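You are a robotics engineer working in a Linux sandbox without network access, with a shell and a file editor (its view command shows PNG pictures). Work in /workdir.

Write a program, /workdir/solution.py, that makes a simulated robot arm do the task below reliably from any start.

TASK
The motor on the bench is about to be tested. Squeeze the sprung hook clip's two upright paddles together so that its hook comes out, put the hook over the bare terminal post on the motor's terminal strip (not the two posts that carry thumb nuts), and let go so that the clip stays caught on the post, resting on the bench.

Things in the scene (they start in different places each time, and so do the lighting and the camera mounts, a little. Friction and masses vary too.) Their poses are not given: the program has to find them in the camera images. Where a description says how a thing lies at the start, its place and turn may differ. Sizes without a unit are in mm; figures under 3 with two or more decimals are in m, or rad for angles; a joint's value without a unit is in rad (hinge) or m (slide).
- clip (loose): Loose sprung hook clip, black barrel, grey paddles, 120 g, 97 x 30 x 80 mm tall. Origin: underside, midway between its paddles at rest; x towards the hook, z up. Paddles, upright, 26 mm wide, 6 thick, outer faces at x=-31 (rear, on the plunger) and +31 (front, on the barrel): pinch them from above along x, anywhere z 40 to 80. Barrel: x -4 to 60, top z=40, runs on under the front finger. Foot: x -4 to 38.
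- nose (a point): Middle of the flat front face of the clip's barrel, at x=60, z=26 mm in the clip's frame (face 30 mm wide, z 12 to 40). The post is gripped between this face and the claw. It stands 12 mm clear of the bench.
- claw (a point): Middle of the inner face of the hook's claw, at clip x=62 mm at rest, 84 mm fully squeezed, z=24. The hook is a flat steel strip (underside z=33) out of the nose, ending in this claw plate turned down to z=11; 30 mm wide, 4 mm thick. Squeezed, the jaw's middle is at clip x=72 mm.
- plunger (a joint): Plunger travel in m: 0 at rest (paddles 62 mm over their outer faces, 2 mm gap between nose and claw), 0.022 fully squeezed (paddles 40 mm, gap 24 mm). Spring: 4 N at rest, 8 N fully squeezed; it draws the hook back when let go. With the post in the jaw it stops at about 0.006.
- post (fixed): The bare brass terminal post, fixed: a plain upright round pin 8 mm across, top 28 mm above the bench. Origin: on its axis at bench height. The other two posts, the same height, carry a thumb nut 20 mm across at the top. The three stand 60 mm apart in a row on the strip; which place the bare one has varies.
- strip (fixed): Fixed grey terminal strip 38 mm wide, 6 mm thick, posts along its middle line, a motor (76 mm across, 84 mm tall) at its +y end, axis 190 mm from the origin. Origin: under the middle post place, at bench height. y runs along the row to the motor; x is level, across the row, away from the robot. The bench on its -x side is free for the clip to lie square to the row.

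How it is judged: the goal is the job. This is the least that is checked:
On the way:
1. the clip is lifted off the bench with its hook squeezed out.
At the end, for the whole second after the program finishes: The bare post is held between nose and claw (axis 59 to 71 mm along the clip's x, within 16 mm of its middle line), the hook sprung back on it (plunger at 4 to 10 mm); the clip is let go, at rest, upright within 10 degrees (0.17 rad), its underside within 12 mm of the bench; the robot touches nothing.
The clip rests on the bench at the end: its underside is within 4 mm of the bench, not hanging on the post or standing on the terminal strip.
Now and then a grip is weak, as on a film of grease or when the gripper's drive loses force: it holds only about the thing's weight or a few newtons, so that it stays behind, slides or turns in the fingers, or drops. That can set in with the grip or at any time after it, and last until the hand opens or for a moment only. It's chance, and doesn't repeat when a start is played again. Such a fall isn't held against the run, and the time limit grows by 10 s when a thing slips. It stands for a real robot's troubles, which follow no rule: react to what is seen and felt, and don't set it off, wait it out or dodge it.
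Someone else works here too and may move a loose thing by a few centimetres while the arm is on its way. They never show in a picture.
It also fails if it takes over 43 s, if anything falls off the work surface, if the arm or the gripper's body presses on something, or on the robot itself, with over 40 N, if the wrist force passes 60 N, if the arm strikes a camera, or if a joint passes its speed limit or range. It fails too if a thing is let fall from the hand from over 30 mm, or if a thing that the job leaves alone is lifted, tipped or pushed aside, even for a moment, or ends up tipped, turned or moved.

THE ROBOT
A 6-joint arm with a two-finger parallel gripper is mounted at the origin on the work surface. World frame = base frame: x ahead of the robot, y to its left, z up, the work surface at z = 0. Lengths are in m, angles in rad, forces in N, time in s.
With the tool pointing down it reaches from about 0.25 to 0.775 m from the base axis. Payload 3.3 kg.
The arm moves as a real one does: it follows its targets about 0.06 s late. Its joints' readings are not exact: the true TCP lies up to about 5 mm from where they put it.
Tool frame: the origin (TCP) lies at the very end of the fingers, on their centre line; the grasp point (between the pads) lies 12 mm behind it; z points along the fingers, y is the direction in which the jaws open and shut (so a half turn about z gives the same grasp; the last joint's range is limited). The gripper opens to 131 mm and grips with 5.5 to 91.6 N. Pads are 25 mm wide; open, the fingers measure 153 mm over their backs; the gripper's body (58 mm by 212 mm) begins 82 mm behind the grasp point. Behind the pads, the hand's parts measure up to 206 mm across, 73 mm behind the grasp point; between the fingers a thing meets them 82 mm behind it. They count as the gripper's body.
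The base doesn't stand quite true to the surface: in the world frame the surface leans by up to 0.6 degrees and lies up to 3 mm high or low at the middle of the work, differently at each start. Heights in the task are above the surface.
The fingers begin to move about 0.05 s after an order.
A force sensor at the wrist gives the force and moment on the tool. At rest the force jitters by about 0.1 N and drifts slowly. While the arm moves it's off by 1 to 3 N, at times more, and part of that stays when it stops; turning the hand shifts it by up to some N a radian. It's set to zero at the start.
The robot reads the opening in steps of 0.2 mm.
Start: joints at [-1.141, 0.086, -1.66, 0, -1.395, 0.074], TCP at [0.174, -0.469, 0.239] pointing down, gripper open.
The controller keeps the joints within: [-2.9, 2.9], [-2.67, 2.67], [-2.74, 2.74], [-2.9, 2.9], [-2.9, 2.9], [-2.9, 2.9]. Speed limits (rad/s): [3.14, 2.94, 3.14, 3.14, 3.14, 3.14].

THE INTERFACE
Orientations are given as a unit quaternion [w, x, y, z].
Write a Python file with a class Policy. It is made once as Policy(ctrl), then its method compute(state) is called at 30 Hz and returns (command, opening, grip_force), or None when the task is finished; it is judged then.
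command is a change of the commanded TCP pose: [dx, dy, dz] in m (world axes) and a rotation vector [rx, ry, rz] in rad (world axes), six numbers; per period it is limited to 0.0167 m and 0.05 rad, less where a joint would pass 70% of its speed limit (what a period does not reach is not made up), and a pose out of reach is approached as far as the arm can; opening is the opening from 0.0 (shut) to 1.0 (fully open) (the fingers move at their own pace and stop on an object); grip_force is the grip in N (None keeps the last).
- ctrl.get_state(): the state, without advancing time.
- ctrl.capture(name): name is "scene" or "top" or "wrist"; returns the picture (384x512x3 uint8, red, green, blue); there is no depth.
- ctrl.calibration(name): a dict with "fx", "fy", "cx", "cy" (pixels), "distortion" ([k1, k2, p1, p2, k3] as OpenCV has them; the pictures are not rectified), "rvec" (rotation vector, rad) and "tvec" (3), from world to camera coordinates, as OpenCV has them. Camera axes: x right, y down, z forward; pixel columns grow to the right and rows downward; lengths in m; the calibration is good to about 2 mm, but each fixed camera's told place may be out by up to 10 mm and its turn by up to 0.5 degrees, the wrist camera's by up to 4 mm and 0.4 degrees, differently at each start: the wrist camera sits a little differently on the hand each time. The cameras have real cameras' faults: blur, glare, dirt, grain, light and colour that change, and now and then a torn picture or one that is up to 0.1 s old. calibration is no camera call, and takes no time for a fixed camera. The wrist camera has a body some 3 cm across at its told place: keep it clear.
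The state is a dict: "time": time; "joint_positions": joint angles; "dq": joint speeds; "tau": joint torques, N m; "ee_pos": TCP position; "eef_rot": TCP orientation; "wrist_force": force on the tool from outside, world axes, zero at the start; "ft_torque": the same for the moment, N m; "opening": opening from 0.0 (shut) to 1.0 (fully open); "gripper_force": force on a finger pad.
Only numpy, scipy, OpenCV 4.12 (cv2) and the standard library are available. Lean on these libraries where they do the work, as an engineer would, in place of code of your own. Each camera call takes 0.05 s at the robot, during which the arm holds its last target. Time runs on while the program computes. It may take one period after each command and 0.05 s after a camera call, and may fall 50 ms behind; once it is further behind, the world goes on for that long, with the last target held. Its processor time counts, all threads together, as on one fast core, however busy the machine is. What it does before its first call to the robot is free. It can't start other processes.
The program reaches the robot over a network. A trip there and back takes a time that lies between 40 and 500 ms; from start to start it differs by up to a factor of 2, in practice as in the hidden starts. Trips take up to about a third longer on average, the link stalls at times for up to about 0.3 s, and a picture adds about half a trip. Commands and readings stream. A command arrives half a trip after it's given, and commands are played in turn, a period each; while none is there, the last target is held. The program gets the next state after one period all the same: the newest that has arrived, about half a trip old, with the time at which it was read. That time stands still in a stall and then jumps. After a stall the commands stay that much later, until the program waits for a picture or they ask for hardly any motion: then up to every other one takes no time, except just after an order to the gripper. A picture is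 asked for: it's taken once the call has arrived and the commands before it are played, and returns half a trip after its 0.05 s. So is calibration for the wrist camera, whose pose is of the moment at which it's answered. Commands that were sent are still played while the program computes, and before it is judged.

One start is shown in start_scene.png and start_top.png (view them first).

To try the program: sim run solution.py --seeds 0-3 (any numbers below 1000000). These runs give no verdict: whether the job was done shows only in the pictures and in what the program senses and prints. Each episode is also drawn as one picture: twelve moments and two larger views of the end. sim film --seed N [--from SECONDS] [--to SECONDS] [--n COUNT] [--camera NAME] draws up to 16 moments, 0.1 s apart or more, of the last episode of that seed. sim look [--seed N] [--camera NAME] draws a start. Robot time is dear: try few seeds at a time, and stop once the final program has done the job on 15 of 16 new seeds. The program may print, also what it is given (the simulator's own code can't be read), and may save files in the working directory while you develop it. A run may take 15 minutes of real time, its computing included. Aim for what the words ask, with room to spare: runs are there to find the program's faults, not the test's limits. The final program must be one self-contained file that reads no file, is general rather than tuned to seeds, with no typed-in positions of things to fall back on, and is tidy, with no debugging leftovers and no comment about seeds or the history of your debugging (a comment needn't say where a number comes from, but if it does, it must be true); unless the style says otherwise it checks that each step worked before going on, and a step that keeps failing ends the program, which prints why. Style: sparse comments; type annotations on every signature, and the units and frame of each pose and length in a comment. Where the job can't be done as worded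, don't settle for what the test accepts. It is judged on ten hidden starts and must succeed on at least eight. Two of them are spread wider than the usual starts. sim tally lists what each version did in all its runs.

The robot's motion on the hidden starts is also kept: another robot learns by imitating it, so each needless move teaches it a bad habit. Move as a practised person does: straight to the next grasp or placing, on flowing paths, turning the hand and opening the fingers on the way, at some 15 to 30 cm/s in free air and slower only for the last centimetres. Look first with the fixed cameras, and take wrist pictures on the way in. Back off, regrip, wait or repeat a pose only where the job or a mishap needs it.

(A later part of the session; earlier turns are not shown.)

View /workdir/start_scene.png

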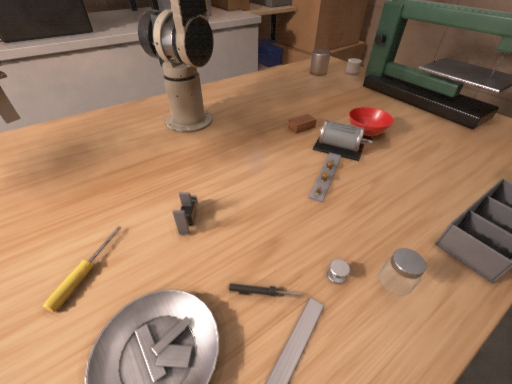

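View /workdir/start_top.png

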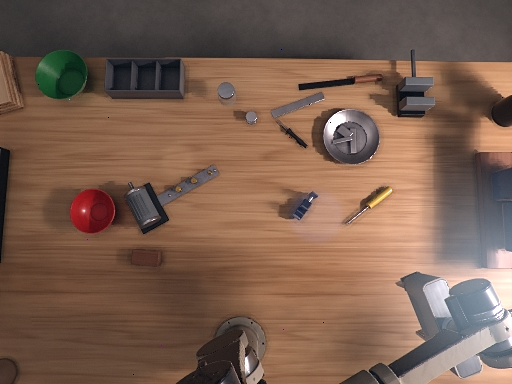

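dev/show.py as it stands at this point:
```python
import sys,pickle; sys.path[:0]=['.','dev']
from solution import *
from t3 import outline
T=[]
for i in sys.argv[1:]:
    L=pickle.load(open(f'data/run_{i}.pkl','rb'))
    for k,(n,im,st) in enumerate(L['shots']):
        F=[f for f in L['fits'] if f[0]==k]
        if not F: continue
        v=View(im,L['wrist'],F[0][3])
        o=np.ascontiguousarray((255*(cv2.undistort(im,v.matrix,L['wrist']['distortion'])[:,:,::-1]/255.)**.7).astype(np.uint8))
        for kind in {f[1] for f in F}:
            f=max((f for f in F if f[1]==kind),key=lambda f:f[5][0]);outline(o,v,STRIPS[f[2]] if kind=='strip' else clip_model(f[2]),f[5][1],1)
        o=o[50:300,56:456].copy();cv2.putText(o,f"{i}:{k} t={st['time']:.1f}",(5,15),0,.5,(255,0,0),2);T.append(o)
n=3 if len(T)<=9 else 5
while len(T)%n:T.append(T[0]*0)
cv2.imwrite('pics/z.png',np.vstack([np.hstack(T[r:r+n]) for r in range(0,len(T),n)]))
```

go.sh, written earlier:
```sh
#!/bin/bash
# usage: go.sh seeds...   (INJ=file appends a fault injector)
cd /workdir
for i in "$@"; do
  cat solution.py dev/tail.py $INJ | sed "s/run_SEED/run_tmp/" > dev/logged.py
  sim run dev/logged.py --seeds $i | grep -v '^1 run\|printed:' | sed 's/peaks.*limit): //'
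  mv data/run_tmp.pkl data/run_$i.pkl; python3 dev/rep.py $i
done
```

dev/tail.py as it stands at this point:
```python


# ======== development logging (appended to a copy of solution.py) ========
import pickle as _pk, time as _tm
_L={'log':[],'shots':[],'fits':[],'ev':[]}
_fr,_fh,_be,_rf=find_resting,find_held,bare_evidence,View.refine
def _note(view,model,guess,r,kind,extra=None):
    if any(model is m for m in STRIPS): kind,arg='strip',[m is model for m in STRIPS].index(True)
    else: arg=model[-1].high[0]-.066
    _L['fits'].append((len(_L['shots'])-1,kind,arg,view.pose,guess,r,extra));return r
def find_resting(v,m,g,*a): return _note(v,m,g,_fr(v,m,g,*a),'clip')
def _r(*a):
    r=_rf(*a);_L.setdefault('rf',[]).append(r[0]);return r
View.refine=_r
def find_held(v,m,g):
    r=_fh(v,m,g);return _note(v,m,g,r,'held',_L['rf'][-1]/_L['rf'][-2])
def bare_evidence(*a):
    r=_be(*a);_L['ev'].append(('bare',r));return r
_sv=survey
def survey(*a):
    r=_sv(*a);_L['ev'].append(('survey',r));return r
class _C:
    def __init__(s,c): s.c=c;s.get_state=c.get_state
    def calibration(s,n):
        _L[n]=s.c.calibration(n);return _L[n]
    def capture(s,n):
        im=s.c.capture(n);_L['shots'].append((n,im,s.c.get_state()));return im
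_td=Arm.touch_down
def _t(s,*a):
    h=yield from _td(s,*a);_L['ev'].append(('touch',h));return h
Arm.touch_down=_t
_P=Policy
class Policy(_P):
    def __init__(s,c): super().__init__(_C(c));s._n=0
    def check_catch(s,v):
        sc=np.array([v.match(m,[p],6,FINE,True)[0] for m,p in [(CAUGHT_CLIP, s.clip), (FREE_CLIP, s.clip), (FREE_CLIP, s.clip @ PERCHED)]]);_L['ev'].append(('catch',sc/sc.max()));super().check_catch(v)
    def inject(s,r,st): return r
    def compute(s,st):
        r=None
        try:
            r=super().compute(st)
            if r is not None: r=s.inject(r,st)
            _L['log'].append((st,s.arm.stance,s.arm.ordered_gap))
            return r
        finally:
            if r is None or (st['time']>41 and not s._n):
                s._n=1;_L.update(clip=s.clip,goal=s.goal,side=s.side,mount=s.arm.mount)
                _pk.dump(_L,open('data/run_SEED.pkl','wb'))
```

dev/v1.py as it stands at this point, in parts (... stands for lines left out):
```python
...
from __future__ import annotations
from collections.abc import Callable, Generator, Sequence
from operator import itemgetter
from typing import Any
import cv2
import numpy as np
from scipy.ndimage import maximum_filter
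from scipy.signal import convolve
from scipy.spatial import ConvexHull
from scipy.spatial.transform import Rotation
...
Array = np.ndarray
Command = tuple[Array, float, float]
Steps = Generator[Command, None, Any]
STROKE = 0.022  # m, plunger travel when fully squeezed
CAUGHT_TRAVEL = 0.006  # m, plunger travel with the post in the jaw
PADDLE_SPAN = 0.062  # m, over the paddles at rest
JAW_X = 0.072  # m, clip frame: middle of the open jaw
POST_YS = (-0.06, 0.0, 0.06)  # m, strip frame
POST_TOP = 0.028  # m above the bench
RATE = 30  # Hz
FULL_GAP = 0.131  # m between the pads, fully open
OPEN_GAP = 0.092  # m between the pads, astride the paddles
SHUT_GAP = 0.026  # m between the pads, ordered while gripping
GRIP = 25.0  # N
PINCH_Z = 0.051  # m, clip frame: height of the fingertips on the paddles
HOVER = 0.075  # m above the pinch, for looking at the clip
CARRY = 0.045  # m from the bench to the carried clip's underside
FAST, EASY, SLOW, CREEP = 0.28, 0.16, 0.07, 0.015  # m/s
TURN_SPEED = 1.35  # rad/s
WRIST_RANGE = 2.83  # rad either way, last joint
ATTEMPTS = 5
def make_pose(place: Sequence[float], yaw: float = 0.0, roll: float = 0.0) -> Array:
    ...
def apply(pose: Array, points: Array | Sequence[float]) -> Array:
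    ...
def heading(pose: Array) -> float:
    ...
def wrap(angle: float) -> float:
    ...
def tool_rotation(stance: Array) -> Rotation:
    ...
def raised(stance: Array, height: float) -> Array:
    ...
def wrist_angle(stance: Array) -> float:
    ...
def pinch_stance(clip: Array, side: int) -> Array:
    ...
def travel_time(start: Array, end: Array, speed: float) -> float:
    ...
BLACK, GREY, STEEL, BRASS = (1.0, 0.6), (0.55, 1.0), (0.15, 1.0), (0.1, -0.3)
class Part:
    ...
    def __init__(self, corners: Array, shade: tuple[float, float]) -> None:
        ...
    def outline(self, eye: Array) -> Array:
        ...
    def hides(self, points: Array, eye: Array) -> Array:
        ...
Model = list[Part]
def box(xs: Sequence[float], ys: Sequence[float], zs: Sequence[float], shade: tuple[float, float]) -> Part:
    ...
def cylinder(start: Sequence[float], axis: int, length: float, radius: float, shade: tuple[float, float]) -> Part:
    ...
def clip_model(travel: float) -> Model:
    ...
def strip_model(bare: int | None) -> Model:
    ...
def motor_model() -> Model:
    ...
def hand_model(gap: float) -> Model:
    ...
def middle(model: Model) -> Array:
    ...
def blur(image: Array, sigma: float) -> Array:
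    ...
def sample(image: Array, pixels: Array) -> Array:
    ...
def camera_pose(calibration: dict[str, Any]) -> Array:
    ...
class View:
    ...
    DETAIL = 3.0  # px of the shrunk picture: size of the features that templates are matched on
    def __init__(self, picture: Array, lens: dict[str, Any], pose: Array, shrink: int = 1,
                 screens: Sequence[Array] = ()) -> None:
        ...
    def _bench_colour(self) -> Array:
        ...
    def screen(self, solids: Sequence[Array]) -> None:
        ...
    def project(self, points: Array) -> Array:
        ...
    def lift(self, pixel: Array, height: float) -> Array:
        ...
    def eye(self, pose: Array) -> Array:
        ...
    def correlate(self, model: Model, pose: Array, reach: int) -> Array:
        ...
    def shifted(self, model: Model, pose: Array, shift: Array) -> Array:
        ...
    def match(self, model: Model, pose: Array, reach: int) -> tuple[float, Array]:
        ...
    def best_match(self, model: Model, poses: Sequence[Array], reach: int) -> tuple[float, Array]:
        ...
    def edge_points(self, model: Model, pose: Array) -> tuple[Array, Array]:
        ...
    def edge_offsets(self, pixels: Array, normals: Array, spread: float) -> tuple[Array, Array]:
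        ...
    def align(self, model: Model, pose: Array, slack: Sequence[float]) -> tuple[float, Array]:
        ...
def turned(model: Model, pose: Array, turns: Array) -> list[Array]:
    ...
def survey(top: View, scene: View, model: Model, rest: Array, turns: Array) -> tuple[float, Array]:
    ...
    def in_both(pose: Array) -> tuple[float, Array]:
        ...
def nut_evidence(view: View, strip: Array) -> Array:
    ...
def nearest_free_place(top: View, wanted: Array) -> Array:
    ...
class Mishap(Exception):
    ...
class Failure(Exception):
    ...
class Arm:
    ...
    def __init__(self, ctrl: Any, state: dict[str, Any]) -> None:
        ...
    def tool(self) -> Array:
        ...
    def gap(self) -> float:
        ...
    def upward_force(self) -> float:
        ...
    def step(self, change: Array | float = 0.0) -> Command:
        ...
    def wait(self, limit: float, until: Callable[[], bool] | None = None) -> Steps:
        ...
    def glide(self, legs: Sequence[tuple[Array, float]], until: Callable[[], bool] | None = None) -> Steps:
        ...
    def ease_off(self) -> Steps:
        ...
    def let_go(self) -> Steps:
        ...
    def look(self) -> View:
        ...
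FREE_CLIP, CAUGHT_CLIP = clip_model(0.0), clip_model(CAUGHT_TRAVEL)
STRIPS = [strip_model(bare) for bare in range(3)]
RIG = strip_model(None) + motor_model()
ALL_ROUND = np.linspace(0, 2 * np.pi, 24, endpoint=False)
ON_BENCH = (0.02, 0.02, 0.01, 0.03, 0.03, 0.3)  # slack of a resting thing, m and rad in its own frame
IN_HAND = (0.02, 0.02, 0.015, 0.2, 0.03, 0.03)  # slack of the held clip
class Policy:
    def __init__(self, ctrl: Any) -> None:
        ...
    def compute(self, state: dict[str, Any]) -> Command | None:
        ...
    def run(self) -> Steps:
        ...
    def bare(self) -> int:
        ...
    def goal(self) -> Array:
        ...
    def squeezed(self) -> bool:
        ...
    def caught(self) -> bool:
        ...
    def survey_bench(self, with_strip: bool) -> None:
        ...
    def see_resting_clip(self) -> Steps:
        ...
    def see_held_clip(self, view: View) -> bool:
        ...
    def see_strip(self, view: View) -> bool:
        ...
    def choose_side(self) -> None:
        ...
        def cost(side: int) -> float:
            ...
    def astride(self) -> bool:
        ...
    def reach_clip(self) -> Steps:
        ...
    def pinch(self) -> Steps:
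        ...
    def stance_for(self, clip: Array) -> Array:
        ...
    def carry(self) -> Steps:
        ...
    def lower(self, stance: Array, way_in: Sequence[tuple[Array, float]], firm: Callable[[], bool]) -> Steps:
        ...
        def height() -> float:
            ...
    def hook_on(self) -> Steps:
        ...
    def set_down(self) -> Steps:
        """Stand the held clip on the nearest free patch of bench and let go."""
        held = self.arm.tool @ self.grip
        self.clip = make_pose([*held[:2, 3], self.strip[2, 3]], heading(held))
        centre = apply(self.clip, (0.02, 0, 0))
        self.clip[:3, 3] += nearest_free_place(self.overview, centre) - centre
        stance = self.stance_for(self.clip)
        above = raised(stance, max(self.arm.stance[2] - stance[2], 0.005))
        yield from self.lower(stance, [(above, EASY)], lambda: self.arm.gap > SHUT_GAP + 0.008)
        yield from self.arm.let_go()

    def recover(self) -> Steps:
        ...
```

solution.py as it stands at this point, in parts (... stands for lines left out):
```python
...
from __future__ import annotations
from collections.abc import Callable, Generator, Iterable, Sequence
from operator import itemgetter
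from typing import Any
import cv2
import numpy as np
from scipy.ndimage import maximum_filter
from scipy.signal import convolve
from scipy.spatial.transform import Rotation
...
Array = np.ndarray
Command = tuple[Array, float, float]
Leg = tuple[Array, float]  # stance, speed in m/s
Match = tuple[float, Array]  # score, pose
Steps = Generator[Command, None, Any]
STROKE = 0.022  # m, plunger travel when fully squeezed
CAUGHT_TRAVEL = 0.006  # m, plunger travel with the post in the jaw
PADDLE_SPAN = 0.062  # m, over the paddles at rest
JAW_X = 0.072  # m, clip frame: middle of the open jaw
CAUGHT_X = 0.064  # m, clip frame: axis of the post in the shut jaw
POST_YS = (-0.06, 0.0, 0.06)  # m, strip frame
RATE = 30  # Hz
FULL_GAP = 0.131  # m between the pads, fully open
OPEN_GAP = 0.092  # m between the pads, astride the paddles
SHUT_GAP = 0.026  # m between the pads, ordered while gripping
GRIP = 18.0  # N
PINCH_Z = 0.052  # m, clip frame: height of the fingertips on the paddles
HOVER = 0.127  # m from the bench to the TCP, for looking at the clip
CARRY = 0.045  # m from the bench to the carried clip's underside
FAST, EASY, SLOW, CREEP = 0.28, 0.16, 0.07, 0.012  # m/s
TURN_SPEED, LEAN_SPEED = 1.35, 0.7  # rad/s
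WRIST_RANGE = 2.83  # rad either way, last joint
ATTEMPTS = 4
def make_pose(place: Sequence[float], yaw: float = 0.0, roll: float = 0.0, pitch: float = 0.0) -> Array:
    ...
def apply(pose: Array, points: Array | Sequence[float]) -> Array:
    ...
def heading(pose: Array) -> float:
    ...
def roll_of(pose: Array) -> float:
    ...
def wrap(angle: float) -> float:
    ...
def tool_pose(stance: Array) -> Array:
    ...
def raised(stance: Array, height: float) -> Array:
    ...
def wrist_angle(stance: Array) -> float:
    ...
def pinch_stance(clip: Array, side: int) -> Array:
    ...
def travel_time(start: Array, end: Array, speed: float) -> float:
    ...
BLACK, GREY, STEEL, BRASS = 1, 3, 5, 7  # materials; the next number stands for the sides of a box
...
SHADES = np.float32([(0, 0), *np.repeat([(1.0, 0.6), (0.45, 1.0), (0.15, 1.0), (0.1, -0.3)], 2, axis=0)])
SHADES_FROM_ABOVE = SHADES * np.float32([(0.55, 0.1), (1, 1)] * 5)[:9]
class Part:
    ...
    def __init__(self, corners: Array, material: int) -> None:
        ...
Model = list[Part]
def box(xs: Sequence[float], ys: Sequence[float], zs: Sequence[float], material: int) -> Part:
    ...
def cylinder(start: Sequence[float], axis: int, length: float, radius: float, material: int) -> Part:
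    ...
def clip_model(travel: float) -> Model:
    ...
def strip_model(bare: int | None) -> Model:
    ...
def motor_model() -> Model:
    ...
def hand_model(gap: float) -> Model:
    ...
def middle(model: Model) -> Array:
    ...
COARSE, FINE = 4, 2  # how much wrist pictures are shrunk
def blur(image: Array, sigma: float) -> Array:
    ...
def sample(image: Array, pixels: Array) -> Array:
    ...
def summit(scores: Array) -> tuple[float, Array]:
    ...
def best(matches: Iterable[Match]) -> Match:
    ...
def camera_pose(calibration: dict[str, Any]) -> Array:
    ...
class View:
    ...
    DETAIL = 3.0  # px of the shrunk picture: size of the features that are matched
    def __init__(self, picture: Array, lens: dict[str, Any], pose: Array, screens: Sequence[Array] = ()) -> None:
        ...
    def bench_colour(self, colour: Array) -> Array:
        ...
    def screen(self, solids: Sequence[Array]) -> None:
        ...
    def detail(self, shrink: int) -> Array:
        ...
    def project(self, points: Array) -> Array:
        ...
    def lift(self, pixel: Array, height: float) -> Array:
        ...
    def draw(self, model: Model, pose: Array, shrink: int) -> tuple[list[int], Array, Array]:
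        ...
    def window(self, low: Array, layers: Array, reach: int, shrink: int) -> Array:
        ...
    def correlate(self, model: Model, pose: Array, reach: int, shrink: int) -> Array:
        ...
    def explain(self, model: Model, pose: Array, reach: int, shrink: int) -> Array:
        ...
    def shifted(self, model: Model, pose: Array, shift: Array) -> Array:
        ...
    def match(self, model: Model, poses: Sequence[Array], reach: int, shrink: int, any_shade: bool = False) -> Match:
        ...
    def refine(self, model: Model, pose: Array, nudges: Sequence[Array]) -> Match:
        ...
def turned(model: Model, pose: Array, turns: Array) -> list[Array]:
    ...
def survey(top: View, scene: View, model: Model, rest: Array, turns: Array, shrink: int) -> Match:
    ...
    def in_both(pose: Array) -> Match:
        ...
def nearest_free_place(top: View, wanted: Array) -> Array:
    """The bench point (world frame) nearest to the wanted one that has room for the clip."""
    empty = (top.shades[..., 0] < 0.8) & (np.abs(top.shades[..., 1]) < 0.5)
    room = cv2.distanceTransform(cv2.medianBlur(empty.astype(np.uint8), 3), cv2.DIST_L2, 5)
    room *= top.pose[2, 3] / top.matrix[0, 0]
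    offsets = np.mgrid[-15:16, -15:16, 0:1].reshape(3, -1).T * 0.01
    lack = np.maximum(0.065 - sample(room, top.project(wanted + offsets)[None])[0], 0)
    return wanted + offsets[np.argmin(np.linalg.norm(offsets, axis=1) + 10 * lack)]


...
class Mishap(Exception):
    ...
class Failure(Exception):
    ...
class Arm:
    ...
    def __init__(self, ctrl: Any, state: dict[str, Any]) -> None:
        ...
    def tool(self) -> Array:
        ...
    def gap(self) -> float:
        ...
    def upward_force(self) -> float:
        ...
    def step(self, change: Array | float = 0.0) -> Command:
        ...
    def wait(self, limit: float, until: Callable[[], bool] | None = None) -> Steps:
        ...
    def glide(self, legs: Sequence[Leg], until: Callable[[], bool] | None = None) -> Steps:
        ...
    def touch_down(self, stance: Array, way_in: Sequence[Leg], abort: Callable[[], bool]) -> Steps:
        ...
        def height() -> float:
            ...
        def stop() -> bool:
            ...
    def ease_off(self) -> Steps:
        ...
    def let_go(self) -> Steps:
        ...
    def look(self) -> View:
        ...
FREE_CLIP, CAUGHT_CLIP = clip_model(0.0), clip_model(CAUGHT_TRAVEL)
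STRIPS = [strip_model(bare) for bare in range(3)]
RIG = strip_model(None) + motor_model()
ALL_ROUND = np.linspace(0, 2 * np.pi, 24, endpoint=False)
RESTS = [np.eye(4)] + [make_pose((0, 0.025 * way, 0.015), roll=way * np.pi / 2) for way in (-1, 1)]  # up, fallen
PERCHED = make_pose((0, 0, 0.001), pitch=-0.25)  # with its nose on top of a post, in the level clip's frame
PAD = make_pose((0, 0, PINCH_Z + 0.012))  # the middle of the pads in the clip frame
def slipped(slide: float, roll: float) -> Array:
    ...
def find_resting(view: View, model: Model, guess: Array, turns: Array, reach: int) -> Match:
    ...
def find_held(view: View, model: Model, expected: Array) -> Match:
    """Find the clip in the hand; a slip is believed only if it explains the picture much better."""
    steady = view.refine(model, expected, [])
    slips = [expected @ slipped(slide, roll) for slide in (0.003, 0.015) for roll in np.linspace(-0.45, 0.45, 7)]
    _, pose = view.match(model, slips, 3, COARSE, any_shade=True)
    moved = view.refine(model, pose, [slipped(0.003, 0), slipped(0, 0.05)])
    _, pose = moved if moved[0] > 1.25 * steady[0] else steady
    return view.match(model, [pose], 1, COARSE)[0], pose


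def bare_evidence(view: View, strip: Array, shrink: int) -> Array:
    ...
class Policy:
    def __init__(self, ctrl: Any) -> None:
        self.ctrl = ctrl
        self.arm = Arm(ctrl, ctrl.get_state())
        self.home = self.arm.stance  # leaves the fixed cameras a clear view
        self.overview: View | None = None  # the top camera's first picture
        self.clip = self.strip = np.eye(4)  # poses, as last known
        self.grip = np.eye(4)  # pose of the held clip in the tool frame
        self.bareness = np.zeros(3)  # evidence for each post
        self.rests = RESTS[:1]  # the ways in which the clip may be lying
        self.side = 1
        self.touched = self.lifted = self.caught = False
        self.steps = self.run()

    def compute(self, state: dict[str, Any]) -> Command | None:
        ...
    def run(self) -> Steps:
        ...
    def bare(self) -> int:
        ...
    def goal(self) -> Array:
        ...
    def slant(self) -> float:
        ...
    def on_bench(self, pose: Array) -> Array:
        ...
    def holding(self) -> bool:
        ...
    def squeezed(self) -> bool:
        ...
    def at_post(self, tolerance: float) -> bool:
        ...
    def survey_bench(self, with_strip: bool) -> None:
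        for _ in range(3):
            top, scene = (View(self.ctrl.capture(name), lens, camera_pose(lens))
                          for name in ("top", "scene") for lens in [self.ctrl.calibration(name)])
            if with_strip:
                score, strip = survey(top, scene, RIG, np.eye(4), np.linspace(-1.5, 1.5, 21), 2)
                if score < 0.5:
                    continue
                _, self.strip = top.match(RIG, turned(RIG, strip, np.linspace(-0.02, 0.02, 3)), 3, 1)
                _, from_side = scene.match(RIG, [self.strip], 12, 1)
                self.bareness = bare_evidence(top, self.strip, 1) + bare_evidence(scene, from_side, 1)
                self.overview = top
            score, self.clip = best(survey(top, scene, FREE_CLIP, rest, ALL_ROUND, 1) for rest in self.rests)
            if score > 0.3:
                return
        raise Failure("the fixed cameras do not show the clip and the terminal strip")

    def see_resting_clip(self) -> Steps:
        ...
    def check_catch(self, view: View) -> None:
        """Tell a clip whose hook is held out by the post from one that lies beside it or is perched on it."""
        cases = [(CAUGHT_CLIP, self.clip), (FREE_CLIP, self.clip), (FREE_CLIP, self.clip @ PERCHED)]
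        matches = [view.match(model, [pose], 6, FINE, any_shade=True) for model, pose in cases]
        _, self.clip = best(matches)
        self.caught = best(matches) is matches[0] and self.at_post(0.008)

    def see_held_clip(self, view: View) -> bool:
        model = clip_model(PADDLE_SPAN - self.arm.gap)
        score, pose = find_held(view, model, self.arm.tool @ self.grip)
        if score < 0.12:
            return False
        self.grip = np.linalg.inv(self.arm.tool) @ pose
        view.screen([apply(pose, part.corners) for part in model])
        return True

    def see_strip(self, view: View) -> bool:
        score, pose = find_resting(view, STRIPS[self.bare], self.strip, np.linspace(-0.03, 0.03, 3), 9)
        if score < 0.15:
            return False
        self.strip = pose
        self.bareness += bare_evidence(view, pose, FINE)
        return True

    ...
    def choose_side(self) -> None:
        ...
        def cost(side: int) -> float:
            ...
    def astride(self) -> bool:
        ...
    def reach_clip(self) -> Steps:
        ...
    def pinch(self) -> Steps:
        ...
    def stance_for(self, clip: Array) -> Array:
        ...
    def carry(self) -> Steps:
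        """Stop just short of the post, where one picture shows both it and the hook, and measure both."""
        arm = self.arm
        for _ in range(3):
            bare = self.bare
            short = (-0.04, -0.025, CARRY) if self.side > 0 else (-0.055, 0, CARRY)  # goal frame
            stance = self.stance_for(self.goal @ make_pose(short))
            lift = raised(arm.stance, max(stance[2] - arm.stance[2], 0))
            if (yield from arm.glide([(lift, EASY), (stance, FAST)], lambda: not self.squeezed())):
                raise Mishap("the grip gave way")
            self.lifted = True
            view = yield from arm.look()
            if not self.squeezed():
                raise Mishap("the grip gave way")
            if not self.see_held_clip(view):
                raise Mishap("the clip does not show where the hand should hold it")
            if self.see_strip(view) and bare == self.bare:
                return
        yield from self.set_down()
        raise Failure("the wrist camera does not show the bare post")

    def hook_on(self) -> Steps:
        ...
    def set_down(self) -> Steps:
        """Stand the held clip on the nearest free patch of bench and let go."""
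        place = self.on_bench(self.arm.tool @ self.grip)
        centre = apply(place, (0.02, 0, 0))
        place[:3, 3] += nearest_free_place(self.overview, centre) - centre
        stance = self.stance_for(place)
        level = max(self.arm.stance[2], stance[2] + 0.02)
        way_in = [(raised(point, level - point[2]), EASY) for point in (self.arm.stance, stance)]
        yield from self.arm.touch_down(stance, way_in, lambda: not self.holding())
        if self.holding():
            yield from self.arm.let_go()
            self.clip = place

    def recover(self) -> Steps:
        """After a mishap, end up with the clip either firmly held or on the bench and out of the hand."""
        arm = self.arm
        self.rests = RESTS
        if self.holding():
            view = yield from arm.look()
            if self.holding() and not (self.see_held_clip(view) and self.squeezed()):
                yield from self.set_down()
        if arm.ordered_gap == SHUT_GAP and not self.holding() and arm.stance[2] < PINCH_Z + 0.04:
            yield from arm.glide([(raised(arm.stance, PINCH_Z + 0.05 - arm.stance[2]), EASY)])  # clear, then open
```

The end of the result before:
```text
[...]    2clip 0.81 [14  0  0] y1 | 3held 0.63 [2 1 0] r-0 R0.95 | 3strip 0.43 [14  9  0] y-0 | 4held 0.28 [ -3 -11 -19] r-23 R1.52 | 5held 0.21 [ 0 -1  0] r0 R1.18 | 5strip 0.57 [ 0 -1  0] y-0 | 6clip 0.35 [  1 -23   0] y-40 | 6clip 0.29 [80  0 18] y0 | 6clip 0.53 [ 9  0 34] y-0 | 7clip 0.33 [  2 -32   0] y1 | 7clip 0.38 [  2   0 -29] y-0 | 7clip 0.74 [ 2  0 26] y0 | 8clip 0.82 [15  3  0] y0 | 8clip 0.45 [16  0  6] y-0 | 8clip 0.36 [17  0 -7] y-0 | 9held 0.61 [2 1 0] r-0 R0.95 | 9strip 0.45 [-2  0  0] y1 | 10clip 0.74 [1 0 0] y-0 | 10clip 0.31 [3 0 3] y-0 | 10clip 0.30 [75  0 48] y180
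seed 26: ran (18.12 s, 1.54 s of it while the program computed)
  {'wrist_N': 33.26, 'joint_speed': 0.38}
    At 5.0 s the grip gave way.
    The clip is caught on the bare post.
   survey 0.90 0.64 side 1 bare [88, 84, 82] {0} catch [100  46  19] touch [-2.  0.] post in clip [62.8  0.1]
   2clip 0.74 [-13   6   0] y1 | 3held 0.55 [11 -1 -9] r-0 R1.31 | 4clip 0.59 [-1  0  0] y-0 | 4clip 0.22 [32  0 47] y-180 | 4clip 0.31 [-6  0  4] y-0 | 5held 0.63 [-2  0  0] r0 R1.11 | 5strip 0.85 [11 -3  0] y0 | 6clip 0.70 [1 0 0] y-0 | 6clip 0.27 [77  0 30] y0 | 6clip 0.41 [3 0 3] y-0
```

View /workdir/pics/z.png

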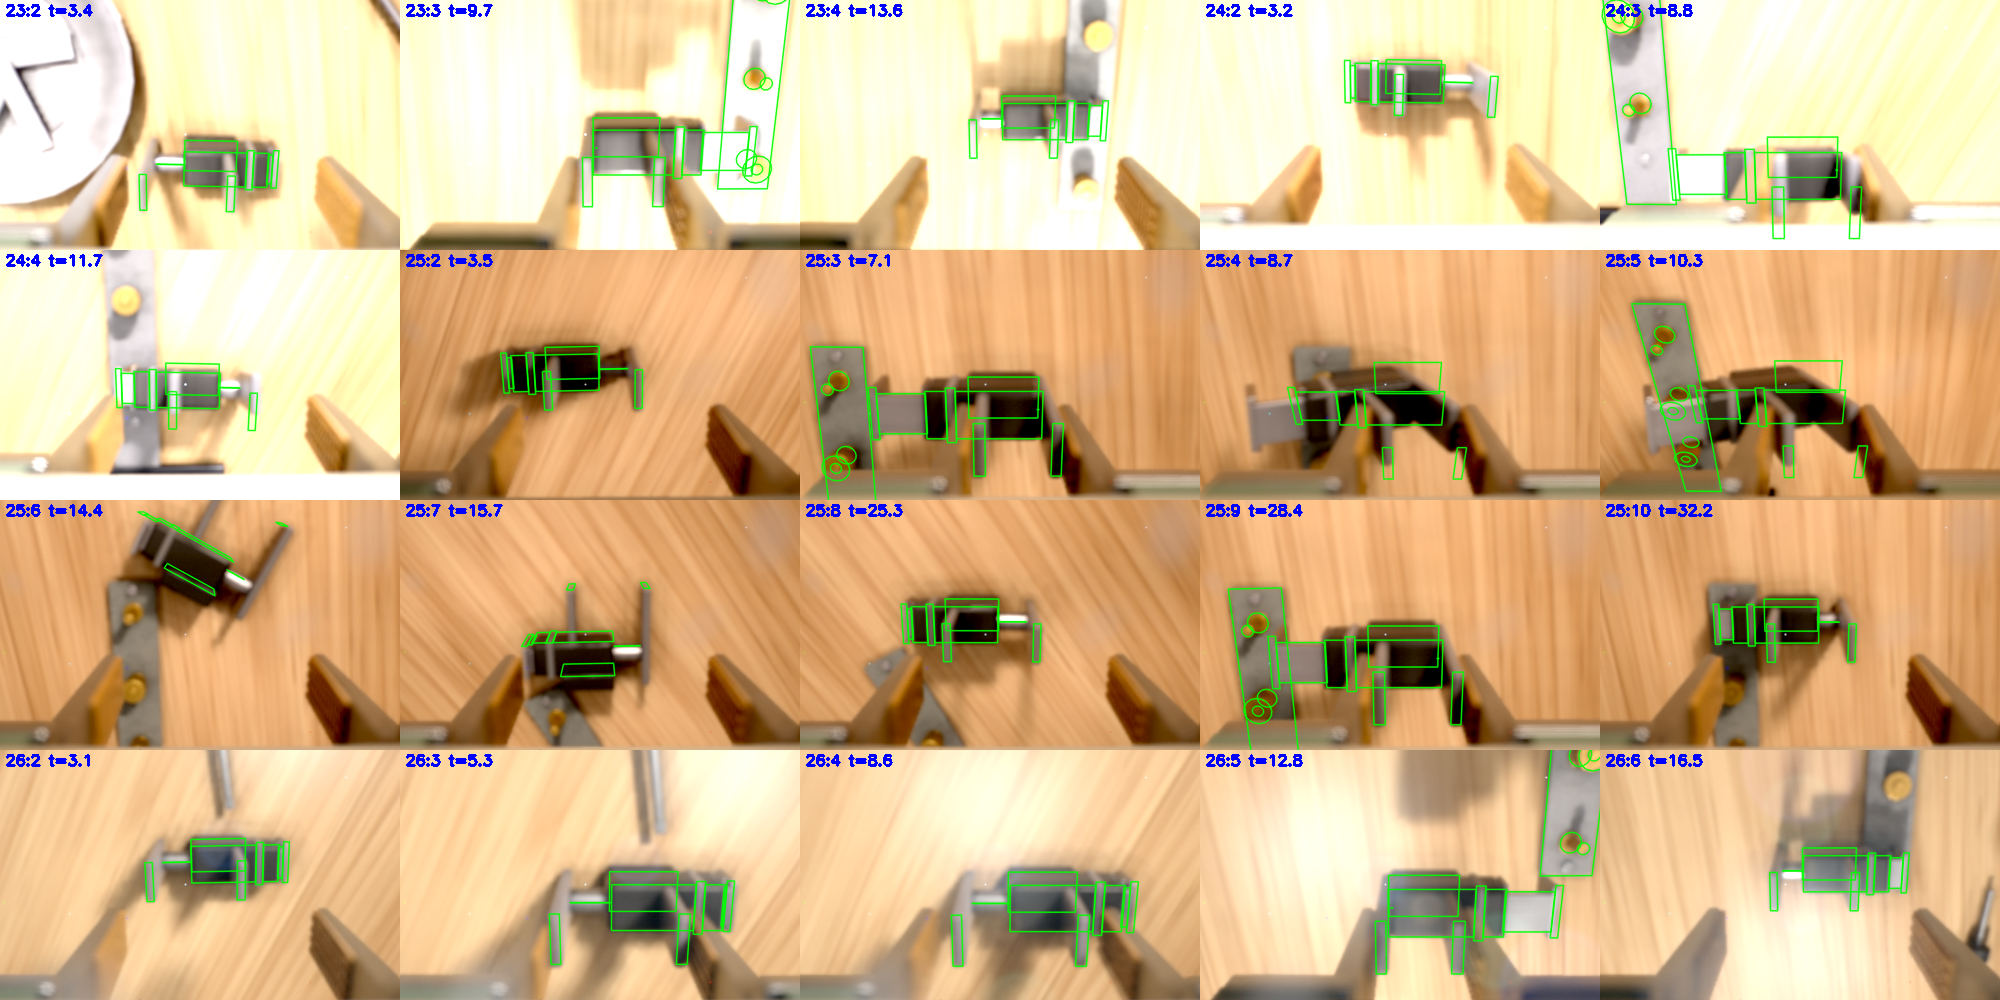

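```bash
cd /workdir; cat > dev/t4.py <<'E'
import sys,pickle,time; sys.path[:0]=['.','dev']
from solution import *
L=pickle.load(open('data/run_24.pkl','rb'));f=[f for f in L['fits'] if f[1]=='held'][0]
n,im,st=L['shots'][f[0]];tool=f[3]@np.linalg.inv(L['mount'])
v=View(im,L['wrist'],f[3],[apply(tool,p.corners) for p in hand_model(st['opening']*.131)]);m=clip_model(f[2])
for r in np.linspace(-.45,.45,13):
    p=f[4]@slipped(.003,r)
    print('%.2f'%r,*['%.2f %s'%(s,((np.linalg.inv(p)@q)[:2,3]*1e3).round()) for s,q in (v.match(m,[p],3,COARSE,True),v.match(m,[p],5,FINE,True),v.match(m,[p],3,COARSE),v.match(m,[p],5,FINE))])
cv2.imwrite('pics/z.png',cv2.resize(im[150:310,100:380,::-1],None,fx=3,fy=3))
E
python3 dev/t4.py
```

View /workdir/pics/z.png

```text
-0.45 118.52 [ 2. -3.] 164.52 [ 0. -1.] 0.06 [3. 7.] 0.10 [3. 6.]
-0.38 113.37 [ 3. -7.] 169.76 [ 1. -3.] 0.07 [3. 8.] 0.10 [3. 4.]
-0.30 114.15 [3. 8.] 182.67 [ 1. -6.] 0.08 [3. 8.] 0.10 [3. 4.]
-0.23 114.07 [3. 8.] 146.49 [3. 6.] 0.10 [3. 8.] 0.09 [ 4. -2.]
-0.15 139.43 [3. 8.] 149.56 [3. 6.] 0.15 [3. 8.] 0.10 [ 4. -4.]
-0.08 211.34 [3. 8.] 171.06 [3. 7.] 0.23 [3. 8.] 0.10 [ 4. -4.]
-0.00 426.02 [3. 8.] 264.18 [3. 7.] 0.36 [3. 8.] 0.14 [3. 7.]
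0.08 536.80 [3. 8.] 615.38 [3. 7.] 0.42 [3. 8.] 0.27 [3. 7.]
0.15 498.21 [3. 5.] 779.22 [3. 7.] 0.41 [3. 6.] 0.29 [3. 7.]
0.22 535.94 [3. 3.] 876.98 [3. 3.] 0.44 [3. 3.] 0.33 [3. 3.]
0.30 577.24 [3. 1.] 1032.13 [3. 1.] 0.49 [3. 1.] 0.38 [3. 1.]
0.37 564.00 [ 3. -1.] 875.31 [ 3. -1.] 0.48 [ 3. -1.] 0.35 [ 3. -1.]
0.45 531.61 [ 3. -3.] 805.38 [ 3. -3.] 0.44 [ 3. -3.] 0.32 [ 3. -3.]
```

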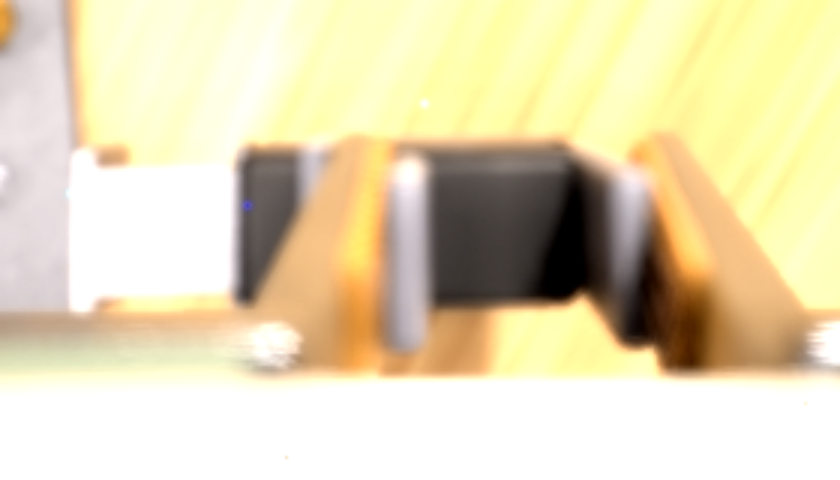

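```bash
cd /workdir; python3 - <<'E'
exec(open('dev/ed.py').read())
cut('    steady = view.refine','\n\ndef bare_evidence','''    def rated(pose: Array) -> Match:
        return view.match(model, [pose], 1, COARSE)[0], pose

    explained, steady = view.match(model, [expected], 6, FINE, any_shade=True)
    if (match := rated(steady))[0] > 0.55:
        return match
    cases = [(1.25 * explained, steady)]
    for slide in (0.002, 0.011, 0.02):
        slips = [expected @ slipped(slide, roll) for roll in np.linspace(-0.45, 0.45, 7)]
        _, pose = view.match(model, slips, 3, COARSE, any_shade=True)
        cases.append(view.refine(model, pose, [slipped(0.003, 0), slipped(0, 0.05)]))
    return rated(best(cases)[1])
''')
cut('    def see_held_clip','    def see_strip','''    def see_held_clip(self, view: View, in_doubt: bool) -> bool:
        travel = PADDLE_SPAN - self.arm.gap
        model = clip_model(travel)
        slack = make_pose(((STROKE - travel) / 2, 0, 0))  # the barrel moves forward as the paddles part
        expected = self.arm.tool @ self.grip @ slack
        score, pose = find_held(view, model, expected)
        if score < (0.35 if in_doubt or not np.allclose(pose[2], expected[2], atol=1e-4) else 0.15):
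            return False
        self.grip = np.linalg.inv(self.arm.tool) @ pose @ np.linalg.inv(slack)
        view.screen([apply(pose, part.corners) for part in model])
        return True

''')
rep("if not self.see_held_clip(view):","if not self.see_held_clip(view, in_doubt=False):")
rep("(self.see_held_clip(view) and","(self.see_held_clip(view, in_doubt=True) and")
rep("# pose of the held clip in the tool frame","# pose of the squeezed clip in the tool frame")
cut('        place = self.on_bench(self.arm.tool','        way_in = [(raised(point','''        held = self.arm.tool @ self.grip
        place = self.on_bench(held)
        in_place = held[2, 3] - place[2, 3] < 0.01 and abs(roll_of(held)) < 0.2
        if not in_place:
            centre = apply(place, (0.02, 0, 0))
            place[:3, 3] += nearest_free_place(self.overview, centre) - centre
        stance = self.stance_for(place)
        level = max(self.arm.stance[2], stance[2] + (0 if in_place else 0.02))
''')
rep('''    empty = (top.shades[..., 0] < 0.8) & (np.abs(top.shades[..., 1]) < 0.5)
''','''    empty = (top.shades[..., 0] < 0.8) & (np.abs(top.shades[..., 1]) < 0.5)
    empty |= cv2.erode(top.usable, np.ones((7, 7))) == 0  # where the clip itself stood
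''')
rep('''                self.overview = top
''','')
rep('''            if score > 0.3:
                return
''','''            if score > 0.3:
                top.screen([apply(self.clip, part.corners) for part in FREE_CLIP])
                self.overview = top
                return
''')
rep("# the top camera's first picture","# the top camera's picture, with the clip screened off")
save()
t=open('dev/tail.py').read().replace("_L['rf'][-1]/_L['rf'][-2]","0")
open('dev/tail.py','w').write(t)
E
cat > dev/i5.py <<'E'
_sb=Policy.survey_bench
def _s(s,with_strip):
    _sb(s,with_strip)
    if with_strip: s.clip=make_pose((-.15,0.02,0))@s.clip
Policy.survey_bench=_s
E
INJ=dev/i2.py dev/go.sh 24 && INJ=dev/i3.py dev/go.sh 25 && INJ=dev/i4.py dev/go.sh 27 && INJ=dev/i5.py dev/go.sh 28;  python3 dev/show.py 24 25 27 28
```

View /workdir/pics/z.png

```bash
cd /workdir; cat solution.py | sed -n '1,175p'; awk 'length>120{print FILENAME": "FNR}' solution.py; wc -l solution.py
```

```text
seed 24: ran (13.59 s, 1.07 s of it while the program computed)
  {'wrist_N': 8.3, 'joint_speed': 0.32}; upsets: ['clip was moved 35 mm at 2.1 s']
    The clip is caught on the bare post.
   survey 0.88 0.67 side -1 bare [88, 83, 96] {2} catch [100  77  18] touch [5.5] post in clip [65.6 -1.1]
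   2clip 0.78 [-18 -29   0] y0 | 3held 0.50 [ 4 19  1] r17 R0.00 | 3strip 0.68 [  7 -15   0] y-0 | 4clip 0.69 [-2  1  0] y-0
seed 25: ran (18.04 s, 1.55 s of it while the program computed)
  {'wrist_N': 39.27, 'joint_speed': 0.36}
    At 8.1 s the grip gave way.
    The clip is caught on the bare post.
   survey 0.89 0.58 side -1 bare [91, 87, 74, 77] {0} catch [100  66  18] touch [29.3 10.7 -0.5] post in clip [63.3 -1.1]
   2clip 0.80 [14  0  0] y-0 | 3held 0.65 [2 1 0] r0 R0.00 | 3strip 0.43 [14  9  0] y-0 | 4held 0.26 [ 15  16 -16] r9 R0.00 | 5clip 0.63 [20  0  0] y0 | 5clip 0.27 [20  0  4] y-0 | 5clip 0.21 [38  0 47] y180 | 6held 0.61 [2 0 0] r-0 R0.00 | 6strip 0.46 [-1  0  0] y-0 | 7clip 0.73 [1 0 0] y1 | 7clip 0.32 [2 0 3] y0 | 7clip 0.30 [75  0 48] y180
seed 27: ran (16.18 s, 1.57 s of it while the program computed)
  {'wrist_N': 22.17, 'joint_speed': 0.6}; upsets: ['clip was moved 32 mm at 2.2 s']
    At 5.5 s the grip gave way.
    The clip is caught on the bare post.
   survey 0.89 0.63 side -1 bare [93, 87, 81] {2} catch [100  44  16] touch [9.6 2.8] post in clip [63.6 -0.5]
   2clip 0.63 [22 33  0] y-0 | 3held 0.57 [-5 -4  0] r-0 R0.00 | 4clip 0.70 [14  3  0] y1 | 4clip 0.36 [15  0  8] y-0 | 4clip 0.23 [18  0  1] y-0 | 5held 0.53 [-2  0  0] r-0 R0.00 | 5strip 0.69 [-15   2   0] y-2 | 6clip 0.58 [0 1 0] y0 | 6clip 0.30 [20  0 45] y-180 | 6clip 0.27 [76  0 45] y-180
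seed 28: ran (17.92 s, 1.93 s of it while the program computed)
  {'wrist_N': 14.06, 'joint_speed': 0.53}
    The clip is caught on the bare post.
   survey 0.88 0.76 0.76 side -1 bare [90, 80, 85] {2} catch [100  57  19] touch [2.2] post in clip [63.8 -0.7]
   2clip 0.12 [ 76 -78   0] y57 | 3clip 0.11 [ 77 -78   0] y57 | 6clip 0.70 [-2 -9  0] y-3 | 7held 0.52 [2 0 0] r0 R0.00 | 7strip 0.71 [  5 -11   0] y-2 | 8clip 0.60 [0 1 0] y-0
```

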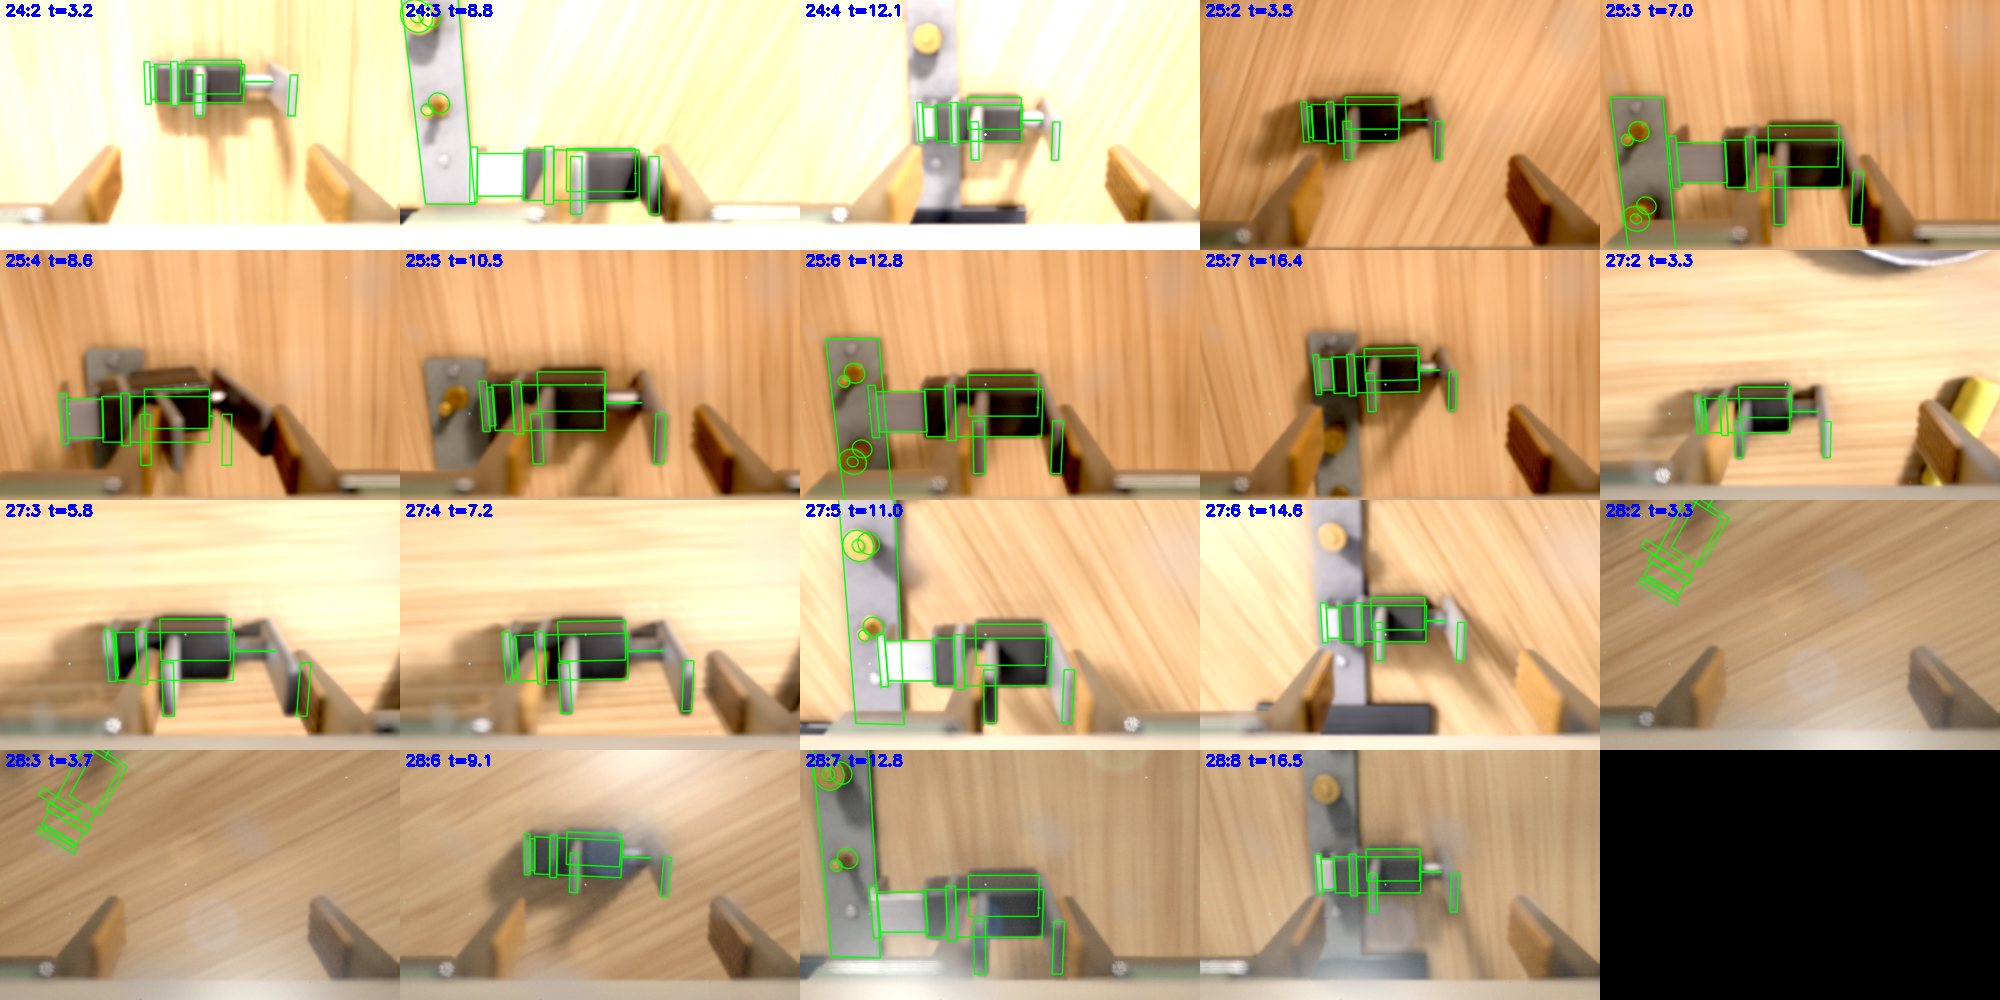

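```text
"""Hook a sprung clip over the bare terminal post of a motor.

Lengths are in m, angles in rad, forces in N and times in s, unless marked px.
A pose is a 4x4 matrix from a thing's own frame to the world (base) frame, unless marked otherwise.
A stance is a TCP pose as [x, y, z, yaw, lean]: place in the world frame, heading of the tool's
x axis about world z, and turn about the tool's y (jaw) axis away from pointing straight down.
"""
from __future__ import annotations

from collections.abc import Callable, Generator, Iterable, Sequence
from operator import itemgetter
from typing import Any

import cv2
import numpy as np
from scipy.ndimage import maximum_filter
from scipy.signal import convolve
from scipy.spatial.transform import Rotation

cv2.setNumThreads(1)

Array = np.ndarray
Command = tuple[Array, float, float]
Leg = tuple[Array, float]  # stance, speed in m/s
Match = tuple[float, Array]  # score, pose
Steps = Generator[Command, None, Any]

STROKE = 0.022  # m, plunger travel when fully squeezed
CAUGHT_TRAVEL = 0.006  # m, plunger travel with the post in the jaw
PADDLE_SPAN = 0.062  # m, over the paddles at rest
JAW_X = 0.072  # m, clip frame: middle of the open jaw
CAUGHT_X = 0.064  # m, clip frame: axis of the post in the shut jaw
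POST_YS = (-0.06, 0.0, 0.06)  # m, strip frame

RATE = 30  # Hz
FULL_GAP = 0.131  # m between the pads, fully open
OPEN_GAP = 0.092  # m between the pads, astride the paddles
SHUT_GAP = 0.026  # m between the pads, ordered while gripping
GRIP = 18.0  # N
PINCH_Z = 0.052  # m, clip frame: height of the fingertips on the paddles
HOVER = 0.127  # m from the bench to the TCP, for looking at the clip
CARRY = 0.045  # m from the bench to the carried clip's underside
FAST, EASY, SLOW, CREEP = 0.28, 0.16, 0.07, 0.012  # m/s
TURN_SPEED, LEAN_SPEED = 1.35, 0.7  # rad/s
WRIST_RANGE = 2.83  # rad either way, last joint
ATTEMPTS = 4


# ---------------------------------------------------------------- geometry

def make_pose(place: Sequence[float], yaw: float = 0.0, roll: float = 0.0, pitch: float = 0.0) -> Array:
    pose = np.eye(4)
    pose[:3, :3] = Rotation.from_euler("ZXY", [yaw, roll, pitch]).as_matrix()
    pose[:3, 3] = place
    return pose


def apply(pose: Array, points: Array | Sequence[float]) -> Array:
    return np.asarray(points) @ pose[:3, :3].T + pose[:3, 3]


def heading(pose: Array) -> float:
    return float(np.arctan2(pose[1, 0], pose[0, 0]))


def roll_of(pose: Array) -> float:
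    return float(np.arctan2(pose[2, 1], pose[2, 2]))


def wrap(angle: float) -> float:
    return (angle + np.pi) % (2 * np.pi) - np.pi


def tool_pose(stance: Array) -> Array:
    return make_pose(stance[:3], stance[3], np.pi, stance[4])


def raised(stance: Array, height: float) -> Array:
    return stance + [0, 0, height, 0, 0]


def wrist_angle(stance: Array) -> float:
    """The last joint's angle with the tool pointing down; the arm's plane passes 37 mm beside the base axis."""
    return float(np.arctan2(stance[1], stance[0]) + 0.037 / np.hypot(*stance[:2]) - stance[3])


def pinch_stance(clip: Array, side: int) -> Array:
    """The stance that pinches the paddles, with the camera to the clip's left (side 1) or right (side -1).

    A clip on its side is taken at a slant, so that the opposite slant stands it up.
    """
    roll = roll_of(clip)
    tips = (0, 0.004 * np.sign(roll), PINCH_Z + 0.006) if abs(roll) > 1 else (0, 0, PINCH_Z)  # clip frame
    stance = np.r_[apply(clip, tips), heading(clip) + side * np.pi / 2, side * roll / 2]
    stance[3] += wrist_angle(stance) - np.clip(wrap(wrist_angle(stance)), -WRIST_RANGE, WRIST_RANGE)
    return stance


def travel_time(start: Array, end: Array, speed: float) -> float:
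    change = end - start
    return max(np.linalg.norm(change[:3]) / speed, np.hypot(change[3] / TURN_SPEED, change[4] / LEAN_SPEED))


# ---------------------------------------------------------------- shapes

BLACK, GREY, STEEL, BRASS = 1, 3, 5, 7  # materials; the next number stands for the sides of a box
# How they look against the bench, as (darkness, greyness). From above, the sides mirror the bench.
SHADES = np.float32([(0, 0), *np.repeat([(1.0, 0.6), (0.45, 1.0), (0.15, 1.0), (0.1, -0.3)], 2, axis=0)])
SHADES_FROM_ABOVE = SHADES * np.float32([(0.55, 0.1), (1, 1)] * 5)[:9]


class Part:
    """A convex solid; corners in m, in the frame of the thing it belongs to."""

    def __init__(self, corners: Array, material: int) -> None:
        self.corners, self.material = corners, material
        self.low, self.high = corners.min(0), corners.max(0)


Model = list[Part]


def box(xs: Sequence[float], ys: Sequence[float], zs: Sequence[float], material: int) -> Part:
    """Extents in mm."""
    return Part(np.array([(x, y, z) for x in xs for y in ys for z in zs]) / 1000, material)


def cylinder(start: Sequence[float], axis: int, length: float, radius: float, material: int) -> Part:
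    """Sizes in mm; it runs from start along the given axis."""
    turns = np.linspace(0, 2 * np.pi, 16, endpoint=False)
    rings = [(along, radius * np.cos(a), radius * np.sin(a)) for along in (0, length) for a in turns]
    return Part((np.roll(rings, axis, axis=1) + start) / 1000, material)


def clip_model(travel: float) -> Model:
    """The clip in its own frame (mm), with the plunger pushed in by travel (m).

    Faces are the size that they look in pictures, a little under the true size.
    """
    out = travel * 1000
    return [
        box((-4, 38), (-13, 13), (0, 12), BLACK),  # foot
        box((-3.5, 42.5), (-13.5, 13.5), (12, 40), BLACK),  # barrel
        box((42.5, 47.5), (-15.5, 15.5), (12, 40.5), GREY),  # band
        box((47.5, 58.5), (-13.5, 13.5), (12, 40), BLACK),  # nose
        box((25.5, 30.5), (-12.5, 12.5), (40, 80), GREY),  # front paddle
        box((out - 30.5, out - 26), (-12.5, 12.5), (12, 80), GREY),  # rear paddle
        cylinder((out - 25, 0, 26), 0, max(21 - out, 1), 5.5, STEEL),  # plunger
        box((58.5, out + 62), (-11.5, 11.5), (33, 38), STEEL),  # hook
        box((out + 62, out + 66), (-15, 15), (11, 38), STEEL),  # claw
    ]


def strip_model(bare: int | None) -> Model:
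    """The strip and its posts in the strip frame (mm), with a nut on every post but the bare one."""
    parts = [box((-19, 19), (-85, 140), (0, 6), STEEL)]
    for index, y in enumerate(np.multiply(POST_YS, 1000)):
        parts += [cylinder((0, y, 6), 2, 2, 7.5, BRASS), cylinder((0, y, 8), 2, 20, 4, BRASS)]
        if index != bare:
            parts.append(cylinder((0, y, 19), 2, 9.2, 10, BRASS))
    return parts


def motor_model() -> Model:
    """The motor and its base plate in the strip frame (mm)."""
    return [box((-75, 75), (140, 240), (0, 8), BLACK), cylinder((-60, 190, 46), 0, 125, 38, STEEL)]


def hand_model(gap: float) -> Model:
    """The rough shape of the hand in the tool frame (mm), with the fingers gap (m) apart."""
    inner = gap * 500
    parts = [box((-29, 29), (-106, 106), (-120, -105), BLACK)]
    for side in (-1, 1):
        parts += [box((-12, 12), (side * inner, side * (inner + 10)), (-90, 1), BLACK),
                  box((-19, 19), (side * (inner + 6), side * (inner + 50)), (-105, -78), BLACK)]
solution.py: 612
799 solution.py
```

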